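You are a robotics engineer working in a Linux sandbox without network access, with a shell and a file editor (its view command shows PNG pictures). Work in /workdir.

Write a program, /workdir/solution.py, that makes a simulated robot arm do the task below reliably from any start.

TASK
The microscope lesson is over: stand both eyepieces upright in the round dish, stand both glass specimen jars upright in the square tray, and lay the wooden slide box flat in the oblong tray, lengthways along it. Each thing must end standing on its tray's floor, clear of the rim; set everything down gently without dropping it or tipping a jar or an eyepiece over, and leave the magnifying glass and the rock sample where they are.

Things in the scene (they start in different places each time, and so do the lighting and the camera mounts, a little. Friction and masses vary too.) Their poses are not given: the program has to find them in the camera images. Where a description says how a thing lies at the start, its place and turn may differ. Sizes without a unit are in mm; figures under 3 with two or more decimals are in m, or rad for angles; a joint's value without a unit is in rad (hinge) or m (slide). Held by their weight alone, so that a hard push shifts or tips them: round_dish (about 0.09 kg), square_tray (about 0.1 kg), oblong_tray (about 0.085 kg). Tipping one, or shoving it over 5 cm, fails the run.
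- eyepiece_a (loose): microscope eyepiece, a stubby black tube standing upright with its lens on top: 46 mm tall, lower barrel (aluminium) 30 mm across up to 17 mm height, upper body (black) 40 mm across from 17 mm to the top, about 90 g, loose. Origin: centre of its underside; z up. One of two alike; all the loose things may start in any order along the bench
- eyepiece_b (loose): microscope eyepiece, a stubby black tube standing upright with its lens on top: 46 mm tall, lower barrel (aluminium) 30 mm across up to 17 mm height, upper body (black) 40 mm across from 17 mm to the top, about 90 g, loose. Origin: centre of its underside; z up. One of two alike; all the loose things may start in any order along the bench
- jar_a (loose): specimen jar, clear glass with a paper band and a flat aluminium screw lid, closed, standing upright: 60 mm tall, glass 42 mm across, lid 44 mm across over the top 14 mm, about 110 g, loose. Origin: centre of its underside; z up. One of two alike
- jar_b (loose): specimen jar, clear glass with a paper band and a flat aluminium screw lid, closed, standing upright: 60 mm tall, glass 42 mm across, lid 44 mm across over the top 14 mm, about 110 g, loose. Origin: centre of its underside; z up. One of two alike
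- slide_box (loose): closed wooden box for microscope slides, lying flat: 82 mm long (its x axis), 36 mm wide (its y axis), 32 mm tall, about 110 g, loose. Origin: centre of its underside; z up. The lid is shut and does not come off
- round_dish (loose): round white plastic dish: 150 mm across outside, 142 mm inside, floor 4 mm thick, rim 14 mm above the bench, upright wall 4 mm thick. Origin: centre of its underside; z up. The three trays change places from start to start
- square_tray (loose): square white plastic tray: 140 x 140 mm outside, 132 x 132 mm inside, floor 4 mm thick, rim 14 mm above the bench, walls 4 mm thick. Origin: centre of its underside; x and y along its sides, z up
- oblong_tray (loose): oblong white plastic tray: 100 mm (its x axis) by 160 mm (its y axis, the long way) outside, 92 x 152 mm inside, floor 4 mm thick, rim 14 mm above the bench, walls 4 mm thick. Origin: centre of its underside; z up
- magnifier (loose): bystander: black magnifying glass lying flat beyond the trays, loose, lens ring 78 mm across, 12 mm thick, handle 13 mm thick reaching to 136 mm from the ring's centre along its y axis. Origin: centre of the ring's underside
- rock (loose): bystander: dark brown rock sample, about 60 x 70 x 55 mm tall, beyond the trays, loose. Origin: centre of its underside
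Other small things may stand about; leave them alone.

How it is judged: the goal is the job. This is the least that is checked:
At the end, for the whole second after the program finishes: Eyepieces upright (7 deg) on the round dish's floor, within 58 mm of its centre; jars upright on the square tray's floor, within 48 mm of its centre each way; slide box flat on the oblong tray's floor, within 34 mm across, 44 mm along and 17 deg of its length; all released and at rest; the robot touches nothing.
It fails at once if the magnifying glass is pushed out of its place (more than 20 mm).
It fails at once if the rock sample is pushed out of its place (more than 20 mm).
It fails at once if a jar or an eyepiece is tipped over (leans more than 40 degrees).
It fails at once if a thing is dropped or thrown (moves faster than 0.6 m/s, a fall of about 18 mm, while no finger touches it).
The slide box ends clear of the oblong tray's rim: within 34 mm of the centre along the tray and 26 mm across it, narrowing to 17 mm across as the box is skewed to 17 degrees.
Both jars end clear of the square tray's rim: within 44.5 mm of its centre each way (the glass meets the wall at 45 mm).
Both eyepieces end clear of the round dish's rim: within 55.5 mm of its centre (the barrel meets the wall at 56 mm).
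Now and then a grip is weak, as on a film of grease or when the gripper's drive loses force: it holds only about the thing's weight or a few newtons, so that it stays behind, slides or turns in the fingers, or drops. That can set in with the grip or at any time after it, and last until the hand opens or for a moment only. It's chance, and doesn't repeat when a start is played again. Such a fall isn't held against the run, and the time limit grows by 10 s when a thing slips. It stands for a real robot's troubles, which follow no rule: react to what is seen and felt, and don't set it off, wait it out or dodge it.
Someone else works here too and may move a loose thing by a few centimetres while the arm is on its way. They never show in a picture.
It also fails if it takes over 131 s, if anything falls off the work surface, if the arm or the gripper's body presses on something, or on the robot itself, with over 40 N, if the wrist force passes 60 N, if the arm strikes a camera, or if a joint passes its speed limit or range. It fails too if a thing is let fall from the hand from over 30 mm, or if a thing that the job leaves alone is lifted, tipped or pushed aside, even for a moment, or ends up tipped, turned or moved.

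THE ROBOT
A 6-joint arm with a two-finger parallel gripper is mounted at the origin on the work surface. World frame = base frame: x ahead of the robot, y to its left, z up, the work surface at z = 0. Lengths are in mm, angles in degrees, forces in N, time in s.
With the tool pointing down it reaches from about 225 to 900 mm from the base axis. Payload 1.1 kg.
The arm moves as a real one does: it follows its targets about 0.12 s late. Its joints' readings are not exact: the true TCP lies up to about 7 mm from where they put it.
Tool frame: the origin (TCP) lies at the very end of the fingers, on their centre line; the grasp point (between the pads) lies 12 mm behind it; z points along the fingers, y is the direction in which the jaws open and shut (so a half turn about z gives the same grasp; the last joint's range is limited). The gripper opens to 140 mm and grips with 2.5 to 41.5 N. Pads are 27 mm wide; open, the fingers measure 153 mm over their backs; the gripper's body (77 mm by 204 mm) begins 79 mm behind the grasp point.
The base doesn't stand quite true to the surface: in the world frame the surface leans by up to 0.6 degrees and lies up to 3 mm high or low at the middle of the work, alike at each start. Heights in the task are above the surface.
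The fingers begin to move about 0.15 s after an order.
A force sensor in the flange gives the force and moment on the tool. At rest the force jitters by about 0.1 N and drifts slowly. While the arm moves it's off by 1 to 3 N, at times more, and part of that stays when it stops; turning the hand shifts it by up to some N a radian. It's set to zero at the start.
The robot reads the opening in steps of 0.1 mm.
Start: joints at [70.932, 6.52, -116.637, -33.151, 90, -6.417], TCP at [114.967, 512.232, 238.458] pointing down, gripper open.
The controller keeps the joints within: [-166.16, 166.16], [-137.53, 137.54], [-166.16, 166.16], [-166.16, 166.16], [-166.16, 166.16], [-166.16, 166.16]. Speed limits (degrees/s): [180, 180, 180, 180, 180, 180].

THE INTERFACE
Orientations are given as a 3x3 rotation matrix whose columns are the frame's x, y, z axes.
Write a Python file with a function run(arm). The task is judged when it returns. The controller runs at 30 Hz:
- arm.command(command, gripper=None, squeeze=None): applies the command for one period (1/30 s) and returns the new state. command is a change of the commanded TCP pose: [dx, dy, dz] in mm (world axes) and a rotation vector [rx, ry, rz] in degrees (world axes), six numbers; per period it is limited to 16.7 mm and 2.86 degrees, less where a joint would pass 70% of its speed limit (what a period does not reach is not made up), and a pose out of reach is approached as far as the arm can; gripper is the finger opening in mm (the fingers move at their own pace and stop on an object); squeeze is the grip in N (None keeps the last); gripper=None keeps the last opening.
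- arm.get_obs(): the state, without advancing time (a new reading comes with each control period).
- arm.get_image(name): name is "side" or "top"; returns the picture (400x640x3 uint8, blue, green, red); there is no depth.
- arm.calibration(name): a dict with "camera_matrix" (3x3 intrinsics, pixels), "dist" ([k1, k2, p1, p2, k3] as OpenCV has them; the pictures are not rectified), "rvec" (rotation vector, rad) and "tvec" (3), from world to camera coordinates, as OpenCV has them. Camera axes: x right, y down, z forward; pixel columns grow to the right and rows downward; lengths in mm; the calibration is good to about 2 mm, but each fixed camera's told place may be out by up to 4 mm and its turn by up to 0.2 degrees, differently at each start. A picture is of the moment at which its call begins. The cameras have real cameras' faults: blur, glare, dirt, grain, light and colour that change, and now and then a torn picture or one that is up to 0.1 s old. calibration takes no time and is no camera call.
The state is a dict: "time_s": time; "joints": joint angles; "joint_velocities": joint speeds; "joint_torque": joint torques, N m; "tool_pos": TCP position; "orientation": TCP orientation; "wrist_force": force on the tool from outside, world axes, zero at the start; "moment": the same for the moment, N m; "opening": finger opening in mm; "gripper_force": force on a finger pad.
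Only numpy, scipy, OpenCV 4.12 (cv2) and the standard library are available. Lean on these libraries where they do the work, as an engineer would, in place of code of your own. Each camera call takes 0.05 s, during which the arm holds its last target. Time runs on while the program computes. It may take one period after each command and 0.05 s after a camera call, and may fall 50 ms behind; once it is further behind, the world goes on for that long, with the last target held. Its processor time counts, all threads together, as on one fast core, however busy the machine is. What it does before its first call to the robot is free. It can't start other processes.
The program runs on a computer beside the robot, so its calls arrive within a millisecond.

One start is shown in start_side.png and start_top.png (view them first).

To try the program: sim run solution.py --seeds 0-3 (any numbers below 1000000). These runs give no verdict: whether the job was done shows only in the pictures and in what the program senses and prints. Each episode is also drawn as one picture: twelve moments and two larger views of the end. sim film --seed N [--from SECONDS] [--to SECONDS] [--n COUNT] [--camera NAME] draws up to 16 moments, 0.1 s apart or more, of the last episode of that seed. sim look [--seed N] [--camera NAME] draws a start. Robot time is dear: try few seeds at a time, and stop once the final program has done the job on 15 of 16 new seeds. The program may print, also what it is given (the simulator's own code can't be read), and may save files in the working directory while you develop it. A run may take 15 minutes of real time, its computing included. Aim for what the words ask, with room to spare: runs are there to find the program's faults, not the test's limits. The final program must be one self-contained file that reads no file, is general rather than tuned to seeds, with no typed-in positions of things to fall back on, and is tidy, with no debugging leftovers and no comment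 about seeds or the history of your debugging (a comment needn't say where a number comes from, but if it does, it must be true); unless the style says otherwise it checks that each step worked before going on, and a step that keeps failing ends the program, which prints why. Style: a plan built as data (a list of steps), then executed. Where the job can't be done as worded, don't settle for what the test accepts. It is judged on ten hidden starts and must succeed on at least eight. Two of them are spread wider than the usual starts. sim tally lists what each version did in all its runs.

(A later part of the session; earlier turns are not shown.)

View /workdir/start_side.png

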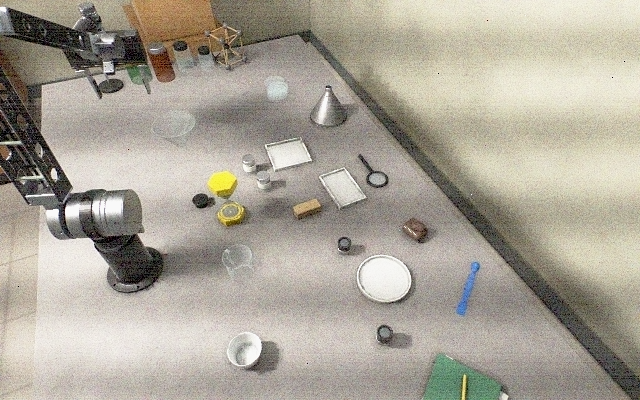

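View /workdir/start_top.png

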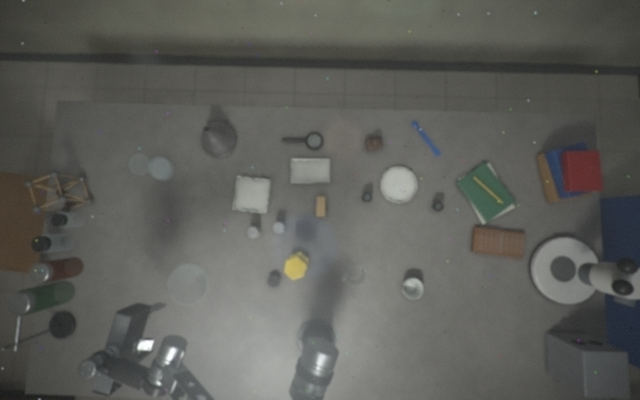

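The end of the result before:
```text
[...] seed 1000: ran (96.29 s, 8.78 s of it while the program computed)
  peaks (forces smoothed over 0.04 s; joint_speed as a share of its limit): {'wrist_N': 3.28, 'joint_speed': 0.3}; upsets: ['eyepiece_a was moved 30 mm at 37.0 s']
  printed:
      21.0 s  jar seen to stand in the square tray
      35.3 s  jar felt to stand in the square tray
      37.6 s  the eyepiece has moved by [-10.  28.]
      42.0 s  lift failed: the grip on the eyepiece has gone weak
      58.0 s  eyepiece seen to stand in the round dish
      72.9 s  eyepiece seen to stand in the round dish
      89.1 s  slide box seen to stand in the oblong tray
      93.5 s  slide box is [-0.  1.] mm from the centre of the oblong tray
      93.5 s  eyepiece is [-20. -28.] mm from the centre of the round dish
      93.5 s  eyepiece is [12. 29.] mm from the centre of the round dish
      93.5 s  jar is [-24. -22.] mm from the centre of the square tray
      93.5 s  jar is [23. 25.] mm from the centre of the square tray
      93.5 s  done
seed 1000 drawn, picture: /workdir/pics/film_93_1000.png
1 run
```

```bash
cd /workdir && md5sum solution.py && sim run solution.py --seeds 2000-2007 2>&1 | tail -120
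```

```bash
cd /workdir && cat solution.py
```

```text
6a98d8c174611d086e7aecdfb9f8fc91  solution.py
      77.3 s  done
seed 2001: ran (84.89 s, 7.21 s of it while the program computed)
  peaks (forces smoothed over 0.04 s; joint_speed as a share of its limit): {'wrist_N': 3.19, 'joint_speed': 0.63}
  printed:
      22.3 s  slide box seen to stand in the oblong tray
      35.5 s  eyepiece seen to stand in the round dish
      48.3 s  jar seen to stand in the square tray
      62.9 s  eyepiece seen to stand in the round dish
      79.4 s  jar seen to stand in the square tray
      82.9 s  slide box is [5. 1.] mm from the centre of the oblong tray
      82.9 s  eyepiece is [-3. 33.] mm from the centre of the round dish
      82.9 s  eyepiece is [ -3. -34.] mm from the centre of the round dish
      82.9 s  jar is [-25. -21.] mm from the centre of the square tray
      82.9 s  jar is [22. 24.] mm from the centre of the square tray
      82.9 s  done
seed 2002: ran (94.97 s, 12.48 s of it while the program computed)
  peaks (forces smoothed over 0.04 s; joint_speed as a share of its limit): {'wrist_N': 3.54, 'joint_speed': 0.66}
  printed:
      20.0 s  jar seen to stand in the square tray
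      26.0 s  lift failed: the grip on the eyepiece has gone weak
      40.6 s  eyepiece seen to stand in the round dish
      48.1 s  carry failed: the grip on the eyepiece has gone weak
      65.2 s  eyepiece seen to stand in the round dish
      79.9 s  jar seen to stand in the square tray
      82.6 s  grip failed: no room for the hand around the slide box
      84.8 s  grip failed: no room for the hand around the slide box
      87.0 s  grip failed: no room for the hand around the slide box
      89.0 s  grip failed: no room for the hand around the slide box
      91.6 s  grip failed: no room for the hand around the slide box
    stopped: 5 tries at the slide box failed; the last: no room for the hand around the slide box
seed 2003: ran (111.41 s, 9.62 s of it while the program computed)
  peaks (forces smoothed over 0.04 s; joint_speed as a share of its limit): {'wrist_N': 3.38, 'joint_speed': 0.53}
  printed:
      11.4 s  lift failed: the grip on the jar has gone weak
      30.9 s  jar seen to stand in the square tray
      48.9 s  jar seen to stand in the square tray
      55.5 s  lift failed: the grip on the eyepiece has gone weak
      74.9 s  eyepiece seen to stand in the round dish
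      89.7 s  slide box seen to stand in the oblong tray
     104.9 s  eyepiece seen to stand in the round dish
     109.1 s  slide box is [-1. -4.] mm from the centre of the oblong tray
     109.1 s  eyepiece is [-28. -12.] mm from the centre of the round dish
     109.1 s  eyepiece is [31. 20.] mm from the centre of the round dish
     109.1 s  jar is [ 20. -22.] mm from the centre of the square tray
     109.1 s  jar is [-23.  24.] mm from the centre of the square tray
     109.1 s  done
seed 2004: ran (100.17 s, 7.47 s of it while the program computed)
  peaks (forces smoothed over 0.04 s; joint_speed as a share of its limit): {'wrist_N': 4.62, 'joint_speed': 0.5}; upsets: ['eyepiece_a was moved 35 mm at 14.6 s']
  printed:
      20.9 s  slide box seen to stand in the oblong tray
      23.6 s  the eyepiece has moved by [-23.  25.]
      27.9 s  lift failed: the grip on the jar has gone weak
      44.9 s  jar felt to stand in the square tray
      58.8 s  jar felt to stand in the square tray
      75.0 s  eyepiece seen to stand in the round dish
      94.3 s  eyepiece seen to stand in the round dish
      98.2 s  slide box is [-2.  1.] mm from the centre of the oblong tray
      98.2 s  eyepiece is [-4. 34.] mm from the centre of the round dish
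      98.2 s  eyepiece is [ -3. -35.] mm from the centre of the round dish
      98.2 s  jar is [-25.  27.] mm from the centre of the square tray
      98.2 s  jar is [ 21. -19.] mm from the centre of the square tray
      98.2 s  done
seed 2005: ran (84.43 s, 6.97 s of it while the program computed)
  peaks (forces smoothed over 0.04 s; joint_speed as a share of its limit): {'wrist_N': 2.96, 'joint_speed': 0.35}; upsets: ['eyepiece_a was moved 27 mm at 4.1 s']
  printed:
       4.8 s  the eyepiece has moved by [ 19. -19.]
      22.0 s  eyepiece seen to stand in the round dish
      35.1 s  jar seen to stand in the square tray
      49.2 s  jar seen to stand in the square tray
      63.5 s  slide box seen to stand in the oblong tray
      78.2 s  eyepiece seen to stand in the round dish
      82.2 s  slide box is [-3. -4.] mm from the centre of the oblong tray
      82.2 s  eyepiece is [29.  5.] mm from the centre of the round dish
      82.2 s  eyepiece is [-34.   5.] mm from the centre of the round dish
      82.2 s  jar is [-27. -17.] mm from the centre of the square tray
      82.2 s  jar is [18. 28.] mm from the centre of the square tray
      82.2 s  done
seed 2006: ran (94.19 s, 8.22 s of it while the program computed)
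  peaks (forces smoothed over 0.04 s; joint_speed as a share of its limit): {'wrist_N': 3.62, 'joint_speed': 0.31}; upsets: ['eyepiece_a was moved 24 mm at 16.7 s']
  printed:
      23.9 s  jar seen to stand in the square tray
      26.4 s  the eyepiece has moved by [16. 18.]
      40.9 s  jar seen to stand in the square tray
      55.5 s  eyepiece seen to stand in the round dish
      70.6 s  slide box seen to stand in the oblong tray
      88.0 s  eyepiece seen to stand in the round dish
      92.0 s  slide box is [-1. -2.] mm from the centre of the oblong tray
      92.0 s  eyepiece is [ -0. -36.] mm from the centre of the round dish
      92.0 s  eyepiece is [-1. 31.] mm from the centre of the round dish
      92.0 s  jar is [-21.  27.] mm from the centre of the square tray
      92.0 s  jar is [ 26. -20.] mm from the centre of the square tray
      92.0 s  done
seed 2007: ran (115.93 s, 9.2 s of it while the program computed)
  peaks (forces smoothed over 0.04 s; joint_speed as a share of its limit): {'wrist_N': 3.12, 'joint_speed': 0.33}; upsets: ['eyepiece_a was moved 34 mm at 67.5 s']
  printed:
      10.9 s  lift failed: the grip on the slide box has gone weak
      30.9 s  slide box seen to stand in the oblong tray
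      38.1 s  lift failed: the grip on the eyepiece has gone weak
      38.1 s  the eyepiece slipped from the fingers
      51.4 s  eyepiece seen to stand in the round dish
      65.9 s  jar seen to stand in the square tray
      68.1 s  the eyepiece has moved by [ 20. -27.]
      79.9 s  jar seen to stand in the square tray
      88.3 s  carry failed: the grip on the eyepiece has gone weak
     110.3 s  eyepiece seen to stand in the round dish
     113.6 s  slide box is [-4.  1.] mm from the centre of the oblong tray
     113.6 s  eyepiece is [15. 28.] mm from the centre of the round dish
     113.6 s  eyepiece is [-19. -31.] mm from the centre of the round dish
     113.6 s  jar is [-23. -22.] mm from the centre of the square tray
     113.6 s  jar is [24. 23.] mm from the centre of the square tray
     113.6 s  done
seed 2000 drawn, picture: /workdir/pics/film_101_2000.png
seed 2001 drawn, picture: /workdir/pics/film_101_2001.png
seed 2002 drawn, picture: /workdir/pics/film_101_2002.png
seed 2003 drawn, picture: /workdir/pics/film_101_2003.png
seed 2004 drawn, picture: /workdir/pics/film_101_2004.png
seed 2005 drawn, picture: /workdir/pics/film_101_2005.png
seed 2006 drawn, picture: /workdir/pics/film_101_2006.png
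seed 2007 drawn, picture: /workdir/pics/film_101_2007.png
8 run
```

```text
"""Tidy the microscope bench: eyepieces into the dish, jars into the square tray, slide box into the oblong tray.

Things are found by matching painted models of them against the edges in both cameras' pictures.
The job is then laid out as a list of steps, each of which checks its own result.
Lengths are in mm and angles in degrees. A hand pose is [x, y, height of the TCP above the bench, yaw],
where yaw is the direction of the tool's x axis, square to the jaws' travel.
"""
from dataclasses import dataclass
from itertools import product
from typing import Callable

import cv2
import numpy as np
from scipy import ndimage, optimize, spatial
from scipy.spatial.transform import Rotation

cv2.setNumThreads(1)

RATE = 30                   # control periods per second
HOVER = 90                  # height at which the fingertips pass over every thing of the job
RIM_PASS = 20               # height at which something clears the trays' rims
CLEARANCE = 38              # room wanted between the hand and whatever it passes
SQUEEZE = 20                # N
TRAY_FLOOR = 4
NUDGE = 70                  # how far from its last known place a thing is looked for
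FREE_SPEED = 400            # mm/s
CARRY_SPEED = 200           # mm/s
TURN_SPEED = 75             # degrees/s
GUARDED_SPEED = 28          # mm/s at which an unexpected contact stays well below the wrist's limit
MAX_TRIES = 5               # for each thing
TIME_LIMIT = 131            # s


class StepFailed(Exception):
    """A step's check did not pass; the message says why."""


# ------------------------------------------------------------------ geometry

def disc(diameter, corners=32):
    angle = np.linspace(0, 2 * np.pi, corners, endpoint=False)
    return diameter / 2 * np.stack([np.cos(angle), np.sin(angle)], 1)


def rect(length, width, centre=(0, 0)):
    return np.array([[1, 1], [-1, 1], [-1, -1], [1, -1]]) * [length / 2, width / 2] + centre


def turn(points, yaw):
    c, s = np.cos(np.radians(yaw)), np.sin(np.radians(yaw))
    return np.asarray(points, float) @ np.array([[c, s], [-s, c]])


def at_level(points, z):
    return np.column_stack([points, np.full(len(points), z)])


def prism(outline, bottom, top):
    return np.vstack([at_level(outline, bottom), at_level(outline, top)])


def resample(corners, spacing):
    """Points along a polyline, at most the spacing apart."""
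    pieces = [np.linspace(a, b, int(distance(a, b) / spacing) + 1, endpoint=False)
              for a, b in zip(corners, corners[1:])]
    return np.vstack([*pieces, corners[-1]])


def distance(a, b):
    return np.linalg.norm(np.subtract(a, b), axis=-1)


def wrap(angle, period):
    return (angle + period / 2) % period - period / 2


def bench_z(xy):
    """Height of the bench in the frame of the base, which does not stand quite true to it."""
    return 0.9 + 0.008 * (xy[0] - 430) - 0.001 * xy[1]


# ---------------------------------------------------------------- the things

@dataclass(frozen=True, eq=False)
class Kind:
    """Shape and appearance of a thing. Its yaw is the direction of its long side."""
    name: str
    outline: np.ndarray
    height: float
    period: float           # turn after which it looks the same, 0 if round
    solids: tuple           # (outline, bottom, top), painted in this order
    looks: dict             # by picture layer: the solids' shades against the bench, as the light may fall
    sure: float = 0.55      # a fit this good leaves no doubt
    count: int = 1

    @property
    def radius(self):
        return np.linalg.norm(self.outline, axis=1).max()

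    @property
    def width(self):
        return np.ptp(self.outline[:, 1])


def tray_kind(name, outline, period):
    return Kind(name, outline, 14, period, ((outline, 0, 14), (outline, 14, 14)),
                {"light": ((-0.1, 1), (0.8, 1))}, sure=0.45)


DISH = tray_kind("round dish", disc(150), 0)
SQUARE = tray_kind("square tray", rect(140, 140), 90)
OBLONG = tray_kind("oblong tray", rect(160, 100), 180)
EYEPIECE = Kind("eyepiece", disc(40), 46, 0, ((disc(30), 0, 17), (disc(40), 17, 46), (disc(25), 46, 46)),
                {"light": ((-0.5, -1, -0.3), (0, -1, -0.3))}, count=2)
JAR = Kind("jar", disc(44), 60, 0,
           ((disc(42), 17, 36), (disc(40), 39, 46), (disc(44), 46, 60), (disc(43), 60, 60)),
           {"light": ((0, 0, 0, 1), (0.3, -0.7, -0.5, 1), (1, 0.3, -0.7, 0.2), (0.9, -0.6, -0.7, 0),
                      (0.4, -0.9, -0.6, 0), (0.6, 0, -0.7, -0.6)),
            "outline": ((0, 0, 0, 1), (0, 0, -0.6, 0.6))}, sure=0.62, count=2)
BOX = Kind("slide box", rect(82, 36), 32, 180, ((rect(82, 36), 0, 32), (rect(82, 36), 32, 32)),
           {"wood": ((1, 1), (0.5, 1), (1, 0.4)), "light": ((-0.5, 1), (0.7, 1), (-1, 0.1))})
MAGNIFIER = Kind("magnifier", disc(78), 13, 0, ((disc(78), 3, 10), (disc(56), 6, 6)), {"light": ((-1, 0),)})
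ROCK = Kind("rock", disc(96), 55, 0, ((disc(66), 5, 35),), {"light": ((-1,),), "wood": ((1,),)})
TRAYS = (DISH, SQUARE, OBLONG)
BYSTANDERS = (MAGNIFIER, ROCK)


@dataclass(frozen=True)
class Handling:
    """How a kind of thing is held and where it belongs."""
    tray: Kind
    grip_heights: tuple     # of the fingertips above its underside, the preferred one first
    slots: np.ndarray       # places to choose from, in the tray's frame
    allowed: np.ndarray     # outline, in the tray's frame, within which it stands well clear of the rim


HANDLING = {
    EYEPIECE: Handling(DISH, (20,), disc(64, 12), disc(100)),
    JAR: Handling(SQUARE, (33,), rect(46, 46), rect(78, 78)),
    BOX: Handling(OBLONG, (11, 20), np.zeros((1, 2)), rect(48, 30)),
}


@dataclass(eq=False)
class Thing:
    kind: Kind
    xy: np.ndarray
    yaw: float = 0.0
    score: float = 0.0      # how well it fitted the pictures
    base: float = 0.0       # height of its underside above the bench

    @property
    def footprint(self):
        return turn(self.kind.outline, self.yaw) + self.xy

    @property
    def ring(self):
        """Points all along the edge of the footprint."""
        return resample(np.vstack([self.footprint, self.footprint[0]]), 10)

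    def local(self, xy):
        return turn(xy - self.xy, -self.yaw)

    def gap_to(self, xy):
        """Distance of a point from the footprint, negative inside it."""
        return -cv2.pointPolygonTest(np.float32(self.footprint), tuple(map(float, xy)), True)


# -------------------------------------------------------------------- vision

class Camera:
    def __init__(self, name, calibration, weight):
        self.name, self.weight = name, weight
        self.matrix = np.array(calibration["camera_matrix"], float)
        self.dist = np.array(calibration["dist"], float)
        self.rotation = Rotation.from_rotvec(np.array(calibration["rvec"], float).ravel()).as_matrix()
        self.centre = -self.rotation.T @ np.ravel(calibration["tvec"])

    def project(self, points):
        local = (points - self.centre) @ self.rotation.T
        return np.float32(cv2.projectPoints(local, np.zeros(3), np.zeros(3), self.matrix, self.dist)[0][:, 0])

    def cast(self, points, z):
        """Where the lines of sight through the points meet the level z."""
        ray = points - self.centre
        return self.centre[:2] + ray[:, :2] * (z - self.centre[2]) / ray[:, 2:]

    def plan_map(self, corner, z, step, shape):
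        """Pixel map for a plan view of the level z: rows run along x, columns along y."""
        grid = np.column_stack([[0, step, 0], [step, 0, 0], [*corner, z] - self.centre])
        return cv2.initUndistortRectifyMap(self.matrix, self.dist, np.linalg.inv(self.rotation @ grid),
                                           np.eye(3), tuple(shape[::-1]), cv2.CV_32FC2)[0]

    def clear_of(self, solids):
        """A picture that is 0 where the convex solids are seen and 1 elsewhere."""
        clear = np.ones((400, 640), np.float32)
        for solid in solids:
            hull = cv2.convexHull(np.int32(self.project(solid).round()))
            cv2.fillConvexPoly(clear, hull, 0)
            cv2.polylines(clear, [hull], True, 0, 2)
        return clear

    def share_in_sight(self, thing, solids):
        pixels = self.project(prism(thing.ring, thing.kind.height / 2, thing.kind.height))
        return cv2.remap(self.clear_of(solids), pixels[None], None, cv2.INTER_NEAREST).mean()

    def paint(self, kind, looks, xy, yaw, step, n):
        """A thing as it appears in a plan view of its top: one picture for each look."""
        size = 2 * n + 1
        pictures = np.zeros((len(looks), size, size), np.float32)
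        for (outline, bottom, top), shades in zip(kind.solids, np.float32(looks).T):
            seen = (self.cast(prism(turn(outline, yaw) + xy, bottom, top), kind.height) - xy) / step + n
            mask = np.zeros((4 * size, 4 * size), np.uint8)
            cv2.fillConvexPoly(mask, cv2.convexHull(np.int32((4 * seen[:, ::-1] + 1.5) * 16)), 255, shift=4)
            cover = cv2.resize(mask, (size, size), interpolation=cv2.INTER_AREA) / np.float32(255)
            pictures += cover * (shades[:, None, None] - pictures)
        return pictures


def edges(image, layer, step, blur, floor):
    """Gradient scaled by the local contrast, so that faint edges count nearly as much as strong ones."""
    smooth = cv2.GaussianBlur(image, (0, 0), blur / step)
    gx, gy = (cv2.Sobel(smooth, cv2.CV_32F, *order, scale=1 / (8 * step)) for order in ((0, 1), (1, 0)))
    contrast = np.sqrt(cv2.GaussianBlur(gx * gx + gy * gy, (0, 0), 5 / step) + floor ** 2)
    gx, gy = gx / contrast, gy / contrast
    if layer == "outline":
        # With its angle doubled, an edge is the same whichever side of it is the brighter.
        size = np.hypot(gx, gy) + 1e-6
        gx, gy = (gx * gx - gy * gy) / size, 2 * gx * gy / size
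    return cv2.merge([gx, gy])


class View:
    """One camera's picture, with the parts that the given solids hide left out."""

    def __init__(self, camera, picture, hiding):
        self.camera, self.hiding = camera, []
        self.hide(hiding)
        blue, green, red = (c / np.median(c[::4, ::4]) for c in cv2.split(np.float32(picture) + 10))
        light = blue + green + red
        spread = np.maximum.reduce([blue, green, red]) - np.minimum.reduce([blue, green, red])
        self.layers = {"light": np.log(light), "wood": red - blue, "colour": 3 * spread / light}
        self.layers["outline"] = self.layers["light"]

    def hide(self, solids):
        self.hiding = self.hiding + solids
        self.clear = self.camera.clear_of(self.hiding)

    def match(self, kind, xy, base, span, step, yaws):
        """Fit of a kind at each [yaw, x, y] around xy, and the share of it that is in sight there."""
        slant = distance(xy, self.camera.centre[:2]) / self.camera.centre[2]
        n = int((kind.radius + slant * kind.height + 8) / step)
        half = np.round(np.broadcast_to(span, 2) / step).astype(int) + n
        grid = self.camera.plan_map(xy - half * step, bench_z(xy) + base + kind.height, step, 2 * half + 1)
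        clear = cv2.remap(self.clear, grid, None, cv2.INTER_LINEAR)
        blur = max(1.5, 0.7 * step)
        fits = np.zeros((len(yaws), *(2 * (half - n) + 1)), np.float32)
        shares = np.zeros_like(fits)
        for layer, looks in kind.looks.items():
            picture = self.layers[layer] if step <= 3 else cv2.GaussianBlur(self.layers[layer], (0, 0), step / 5)
            plan = cv2.remap(picture, grid, None, cv2.INTER_CUBIC, borderMode=cv2.BORDER_REPLICATE)
            found = edges(plan, layer, step, blur, 0.004) * clear[..., None]
            for fit, share, yaw in zip(fits, shares, yaws):
                painted = self.camera.paint(kind, looks, xy, yaw, step, n)
                models = [edges(p, layer, step, blur + 1, 0.03) for p in painted]
                sizes = np.array([np.linalg.norm(model) for model in models])
                scales = 1 / (np.maximum(sizes, 0.5 * sizes[0]) * sizes[0])
                fit += np.max([k * cv2.matchTemplate(found, m, cv2.TM_CCORR) for k, m in zip(scales, models)], 0)
                share += 1 if clear.all() else np.max(
                    [cv2.matchTemplate(clear, np.square(m / size).sum(2), cv2.TM_CCORR)
                     for m, size in zip(models, sizes + 1e-6)], 0)
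        scale = self.camera.weight / len(kind.looks)
        return scale * fits, scale * shares


def best_fits(views, guess, span, step, yaws, count=1, slack=0):
    """The poses around a guess that fit best in all the views together, each of which may be off by the slack."""
    fits, shares = zip(*(view.match(guess.kind, guess.xy, guess.base, span, step, yaws) for view in views))
    fits = [ndimage.maximum_filter(fit, 2 * round(slack / step) + 1, axes=(1, 2)) for fit in fits]
    score = sum(fits) / np.maximum(sum(shares), 0.8 * max(view.camera.weight for view in views))
    offsets = np.moveaxis(np.indices(score.shape[1:]), 0, -1) - np.array(score.shape[1:]) // 2
    places = guess.xy + step * offsets
    found = []
    for _ in range(count):
        k, i, j = np.unravel_index(np.argmax(score), score.shape)
        found.append(Thing(guess.kind, places[i, j], yaws[k], score[k, i, j], guess.base))
        score[:, distance(places, places[i, j]) < max(30, guess.kind.radius)] = -1
    return found


def refine(views, guess, span=6, slack=0):
    kind = guess.kind
    yaws = guess.yaw + np.arange(-8, 9, 2) if kind.period else [0]
    return best_fits(views, guess, span, 2 if kind in TRAYS else 1.5 if kind.period else 1, yaws, 1, slack)[0]


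def search(views, guess, span, tile, free, shortlist, twist=90, slack=0):
    """Refined fits within a span and a twist of a guess, at places that are free, best first."""
    kind = guess.kind
    step = 6 if kind in TRAYS else 4 if kind.radius > 30 else 3
    twist = min(twist, kind.period / 2)
    yaws = guess.yaw + np.arange(-twist, twist or 1, 10)
    tiles = np.ceil(2 * np.divide(span, tile)).astype(int)
    half = np.divide(span, tiles)
    rough = []
    for index in np.ndindex(*tiles):
        centre = guess.xy - span + half * (2 * np.array(index) + 1)
        rough += best_fits(views, Thing(kind, centre, base=guess.base), half + step, step, yaws, 5, slack)
    rough = sorted((t for t in rough if free(t.xy)), key=lambda t: -t.score)[:shortlist]
    return sorted((refine(views, t, 6 + slack, slack) for t in rough), key=lambda t: -t.score)


def align_cameras(views, things):
    """Shift and turn the two cameras, as little as will do, so that they agree on where the things are."""
    cameras = [view.camera for view in views]
    levels = np.array([[t.kind.height + bench_z(t.xy)] for t in things])
    rays = [np.hstack([[refine([view], t, 20).xy for t in things], levels]) - view.camera.centre for view in views]
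    fit_error, mount_error = 1.5, np.tile(np.repeat([2.5, 0.12], 3), 2)

    def residuals(change):
        places = []
        for camera, ray, (shift, tilt) in zip(cameras, rays, change.reshape(2, 2, 3)):
            ray, centre = Rotation.from_rotvec(tilt, degrees=True).apply(ray), camera.centre + shift
< truncated lines 324-712 >
...), 1)
        lowest = max(start[2], goal[2])
        for level in {max(lowest, height) for height in (0, 100, 140, 220, 270)}:
            for share, swerve in [(0.5, 0), *product((0.2, 0.5, 0.8), (-130, -80, -40, 40, 80, 130))]:
                via = start + share * (goal - start) + [*(swerve * sideways), 0, 0]
                if swerve == 0 or level > 200 or known_ground.find_simplex(via[:2]) >= 0:
                    route = np.array([start, start, via, goal, goal])
                    route[1:4, 2] = level
                    length = distance(route[1:, :3], route[:-1, :3]).sum()
                    yield length + (6 * (level - lowest) if self.held else 0), route

    def travel(self, goal, opening=None):
        """Go to a pose by the route that best trades length and height against room to spare."""
        robot = self.robot
        obstacles = self.scene.obstacles(self.held)
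        rims = spatial.KDTree(np.vstack([tray.ring for tray in self.scene.all(*TRAYS)]))
        best_cost, best = np.inf, None
        for cost, route in sorted(self.routes(goal), key=lambda item: item[0]):
            if cost < best_cost:
                poses = resample(route, 12)
                room = clearance(poses, max(robot.opening, opening or 0), obstacles, self.load)
                cost += np.square(np.maximum(CLEARANCE - room, 0)).sum() / 2
                cost += np.maximum(260 - distance(poses[:, :2], 0), 0).sum()    # keep off the base
                if self.held:
                    cost += 15 * (rims.query(poses[:, :2])[0] < 20).sum()     # a thing that fell here would tip
                if cost < best_cost:
                    best_cost, best = cost, route
        if opening:
            robot.step(gripper=opening)
        if not self.held:
            robot.move(best[1:], FREE_SPEED)
            return
        for leg in (best[1:2], best[2:4], best[4:]):
            if distance(leg[-1], robot.pose) > 1:
                robot.move(leg, CARRY_SPEED, self.check_grip)

    def hand_pose(self, thing, xy, along, heights, gaps):
        """(pose, opening, room) with most room for the open hand around a thing at xy lying along a direction."""
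        yaws = along + np.array([-360, -180, 0, 180, 360]) if thing.kind.period else np.arange(-180, 180, 10)
        poses = np.array([pose for z, yaw in product(heights, yaws) if reachable(pose := [*xy, z, yaw])], float)
        if not len(poses):
            raise StepFailed(f"{np.round(xy)} is out of reach")
        obstacles = self.scene.obstacles(thing)
        # Glassware is hard to see, so the hand's long body had better stay over the ground that the job covers.
        overhang = np.maximum(self.scene.near_edge - xy[0] + 102 * np.abs(np.sin(np.radians(poses[:, 3]))), 0)
        effort = (0.03 * np.abs(poses[:, 3] - self.robot.pose[3]) + 0.01 * np.abs(poses[:, 3] - base_angle(xy))
                  + 0.1 * overhang + 2.5 * (poses[:, 2] - heights[0]))
        options = []
        for gap in gaps:
            opening = thing.kind.width + 2 * gap
            room = clearance(poses, opening, obstacles)
            merit = np.minimum(room, gap) + 0.5 * np.minimum(room, CLEARANCE) - 50 * (room < 6) - effort
            options.append((merit.max(), poses[merit.argmax()], opening, room[merit.argmax()]))
        return max(options, key=lambda option: option[0])[1:]

    def grasp_pose(self, thing):
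        heights = thing.base + np.array(HANDLING[thing.kind].grip_heights)
        return self.hand_pose(thing, thing.xy, thing.yaw, heights, (10, 14, 18, 22))

    def release_pose(self, thing):
        xy, along = self.scene.slot_for(thing), self.scene.tray_for(thing).yaw
        return self.hand_pose(thing, xy, along, [TRAY_FLOOR + self.grip_height], (7, 11))

    def viewpoint(self, thing, pose, opening, views_wanted=1):
        """The pose nearest to the given one from which the robot leaves a thing in sight of the cameras."""
        cameras = [camera for camera in self.robot.cameras
                   if camera.share_in_sight(thing, self.scene.clutter) > 0.6][:views_wanted]
        shifts = [np.zeros(2), *(s for size in (40, 80, 130, 200, 280) for s in disc(2 * size, 8))]
        poses = [pose + [*shift, rise, 0] for shift in shifts for rise in (0, 50, 120)]
        obstacles = self.scene.obstacles()
        far_edge = max(tray.xy[0] for tray in self.scene.all(*TRAYS))
        for option in sorted(filter(reachable, poses), key=lambda p: distance(p, pose)):
            over_known_ground = option[2] > 200 or self.scene.near_edge < option[0] <= max(pose[0], far_edge)
            if over_known_ground and clearance(option, opening, obstacles)[0] > 10:
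                solids = robot_solids(option, opening)
                if all(c.share_in_sight(thing, solids) > 0.85 * c.share_in_sight(thing, []) for c in cameras):
                    return option
        return self.robot.home

    # Looking.

    def look(self):
        views = self.robot.look(self.load)
        for view in views:
            view.hide(self.scene.clutter)
        return views

    def look_at(self, target, radius, span=NUDGE, lenient=False):
        """Update the poses of a target and of what stands within a radius of it. Tells whether it was seen."""
        views = self.look()
        target_seen = False
        for thing in self.scene.all(*TRAYS) + self.scene.all(*HANDLING):
            before = thing.xy
            if thing is target:
                target_seen = self.scene.track(views, thing, span, lenient)
            elif thing is not self.held and thing.gap_to(target.xy) < radius:
                self.scene.track(views, thing)
            if distance(thing.xy, before) > 10:
                self.say(f"the {thing.kind.name} has moved by {np.round(thing.xy - before)}")
        return target_seen

    def relocate(self, thing):
        """Stand back so that both cameras can see a thing, and find it again."""
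        pose = np.array([*self.robot.pose[:2], HOVER, self.robot.pose[3]])
        surroundings = Thing(DISH, thing.xy)
        self.travel(self.viewpoint(surroundings, pose, self.robot.opening, views_wanted=2))
        if not self.look_at(thing, 130, span=90, lenient=True):
            raise StepFailed(f"the {thing.kind.name} is not to be seen standing near {np.round(thing.xy)}")

    # The steps of a transfer.

    def approach(self, thing):
        """Bring the open hand over a thing, checking at the last moment that it is still there."""
        for _ in range(4):
            pose, opening, _ = self.grasp_pose(thing)
            pose[2] = HOVER
            self.travel(self.viewpoint(thing, pose, opening), opening)
            expected = thing.xy
            if not self.look_at(thing, np.inf):
                self.relocate(thing)
            if distance(thing.xy, expected) < 10:
                return
        raise StepFailed(f"the {thing.kind.name} does not stay in one place")

    def grip(self, thing):
        """Lower the open hand around the thing, feeling for contact, and close the jaws slowly."""
        robot, width = self.robot, thing.kind.width
        pose, opening, room = self.grasp_pose(thing)
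        if room < 2:
            raise StepFailed(f"no room for the hand around the {thing.kind.name}")
        above = np.array([*pose[:2], HOVER, pose[3]])
        if distance(above, robot.pose) > 1:
            self.travel(above, opening)
        if abs(robot.opening - opening) > 2:
            robot.set_jaws(opening)
        top = thing.base + thing.kind.height
        if robot.lower([(top + 6, 120), (top - 3, 20), (pose[2], GUARDED_SPEED)], 3):
            raise StepFailed(f"the fingers met something on their way down to the {thing.kind.name}")
        # The short stroke past the thing keeps the jaws from flicking it away should it slide out.
        robot.set_jaws(width - 7, speed=60, squeeze=SQUEEZE)
        if abs(robot.opening - width) > 3:
            raise StepFailed(f"the jaws shut to {robot.opening:.1f} mm, not on the {thing.kind.name}")
        if self.grip_is_weak():
            raise StepFailed(f"the grip on the {thing.kind.name} is weak")
        self.held, self.grip_height, self.weak_periods = thing, pose[2] - thing.base, 0
        self.felt_to_land.discard(thing)

    def lift(self, thing):
        """Lift just so far that the thing clears the rims, even if it has slid down to the fingertips."""
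        self.robot.rise(thing.kind.height + RIM_PASS, 80, self.check_grip)

    def carry(self, thing):
        """Bring the thing over its slot, checking on arrival that the tray is still there."""
        tray = self.scene.tray_for(thing)
        for _ in range(3):
            pose, _, room = self.release_pose(thing)
            if room < 2:
                raise StepFailed(f"no room for the hand in the {tray.kind.name}")
            pose[2] = thing.kind.height + RIM_PASS
            self.travel(pose)
            if not self.look_at(tray, 60):
                raise StepFailed(f"the {tray.kind.name} is not to be seen")
            if distance(self.scene.slot_for(thing), pose[:2]) < 7:
                return
        raise StepFailed(f"the {tray.kind.name} does not stay in one place")

    def put_down(self, floor):
        """Lower the held thing until it stands on a floor of the given height. Tells whether that was felt."""
        robot, height = self.robot, floor + self.grip_height
        landed = robot.lower([(height + 6, GUARDED_SPEED), (height - 8, 10)], 2, self.check_hold)
        if landed and robot.pose[2] > height + 2.5:
            # It hangs low or askew: let it slide back between slack fingers until it stands flat.
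            robot.wait(0.2, squeeze=2.5)
            robot.lower([(height + 0.5, 12)], 8)
        if landed:
            self.felt_to_land.add(self.held)
        return landed

    def set_down(self, thing):
        """Stand the thing on its tray's floor."""
        # In a weak grip the thing slides up the fingers as it lands, with too little force to be felt.
        if not self.put_down(TRAY_FLOOR) and not self.grip_is_weak():
            raise StepFailed(f"the {thing.kind.name} did not meet the tray's floor")

    def release(self, thing):
        """Open the jaws as far as there is room for, and rise clear."""
        _, opening, _ = self.hand_pose(thing, self.robot.pose[:2], self.robot.pose[3], self.robot.pose[2:3], (7, 11))
        self.robot.set_jaws(opening, speed=90)
        if self.robot.opening < opening - 3:
            raise StepFailed("the jaws do not open")
        self.let_go()
        self.robot.rise(HOVER)

    def confirm(self, thing):
        """See that the thing stands in its tray. A jar may not show there; then its landing must have been felt."""
        robot, tray = self.robot, self.scene.tray_for(thing)
        view = self.viewpoint(thing, robot.pose, robot.opening)
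        if distance(view, robot.pose) > 1:
            self.travel(view)
        seen = self.look_at(thing, 0, span=0)
        if not seen and not (thing.kind is JAR and thing in self.felt_to_land):
            raise StepFailed(f"the {thing.kind.name} is not to be seen standing in the {tray.kind.name}")
        if not self.scene.is_home(thing):
            raise StepFailed(f"the {thing.kind.name} is not well inside the {tray.kind.name}")
        self.say(f"{thing.kind.name} {'seen' if seen else 'felt'} to stand in the {tray.kind.name}")

    # Between transfers.

    def recover(self, thing):
        """After a failed step: put down whatever is held and raise the empty hand clear of everything."""
        robot = self.robot
        try:
            robot.wait(0.2, self.check_hold)
            if self.held:
                self.put_down(TRAY_FLOOR if self.scene.tray_under(robot.pose[:2]) else 0)
                self.let_go()
        except StepFailed as why:
            self.say(str(why))
        if robot.opening < thing.kind.width + 14:
            robot.set_jaws(thing.kind.width + 20, speed=90)
        robot.rise(HOVER)

    def inspect(self):
        """Withdraw and look at the whole bench, if there is time. Returns the things that are out of place."""
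        if self.robot.state["time_s"] < TIME_LIMIT - 8:
            self.travel(self.robot.home)
            views = self.look()
            for tray in self.scene.all(*TRAYS):
                self.scene.track(views, tray)
            for thing in self.scene.all(*HANDLING):
                tray = self.scene.tray_for(thing)
                if self.scene.track(views, thing):
                    offset = np.round(tray.local(refine(views, thing).xy))
                    self.say(f"{thing.kind.name} is {offset} mm from the centre of the {tray.kind.name}")
                else:
                    self.say(f"{thing.kind.name} does not show clearly in the last pictures")
        return [thing for thing in self.scene.all(*HANDLING) if not self.scene.is_home(thing)]


# ------------------------------------------------------------------ the plan

@dataclass(frozen=True)
class Step:
    action: Callable
    thing: Thing


TRANSFER = (Workcell.approach, Workcell.grip, Workcell.lift, Workcell.carry,
            Workcell.set_down, Workcell.release, Workcell.confirm)


def build_plan(cell, things):
    """A transfer for each thing, along the bench from where the arm starts; hemmed-in things come last."""
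    def order(thing):
        pose, _, room = cell.grasp_pose(thing)
        return room < 10 or pose[2] > thing.base + HANDLING[thing.kind].grip_heights[0], -thing.xy[1]

    return [Step(action, thing) for thing in sorted(things, key=order) for action in TRANSFER]


def execute(cell, plan):
    """Run the steps in order. After a failed one, recover and take up that thing's transfer again."""
    failures = dict.fromkeys((step.thing for step in plan), 0)
    index = 0
    while index < len(plan):
        step, thing = plan[index], plan[index].thing
        try:
            step.action(cell, thing)
            index += 1
        except StepFailed as why:
            cell.say(f"{step.action.__name__} failed: {why}")
            cell.recover(thing)
            failures[thing] += 1
            if failures[thing] >= MAX_TRIES:
                raise StepFailed(f"{MAX_TRIES} tries at the {thing.kind.name} failed; the last: {why}")
            arrived = step.action in (Workcell.carry, Workcell.set_down) and cell.scene.is_at_slot(thing)
            index = plan.index(Step(Workcell.confirm if arrived else Workcell.approach, thing))


def run(arm):
    try:
        cell = Workcell(Robot(arm))
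        astray = cell.scene.all(*HANDLING)
        for _ in range(3):
            execute(cell, build_plan(cell, astray))
            astray = cell.inspect()
            if not astray:
                cell.say("done")
                return
        raise StepFailed("still out of place: " + ", ".join(thing.kind.name for thing in astray))
    except StepFailed as why:
        print(f"stopped: {why}")
```

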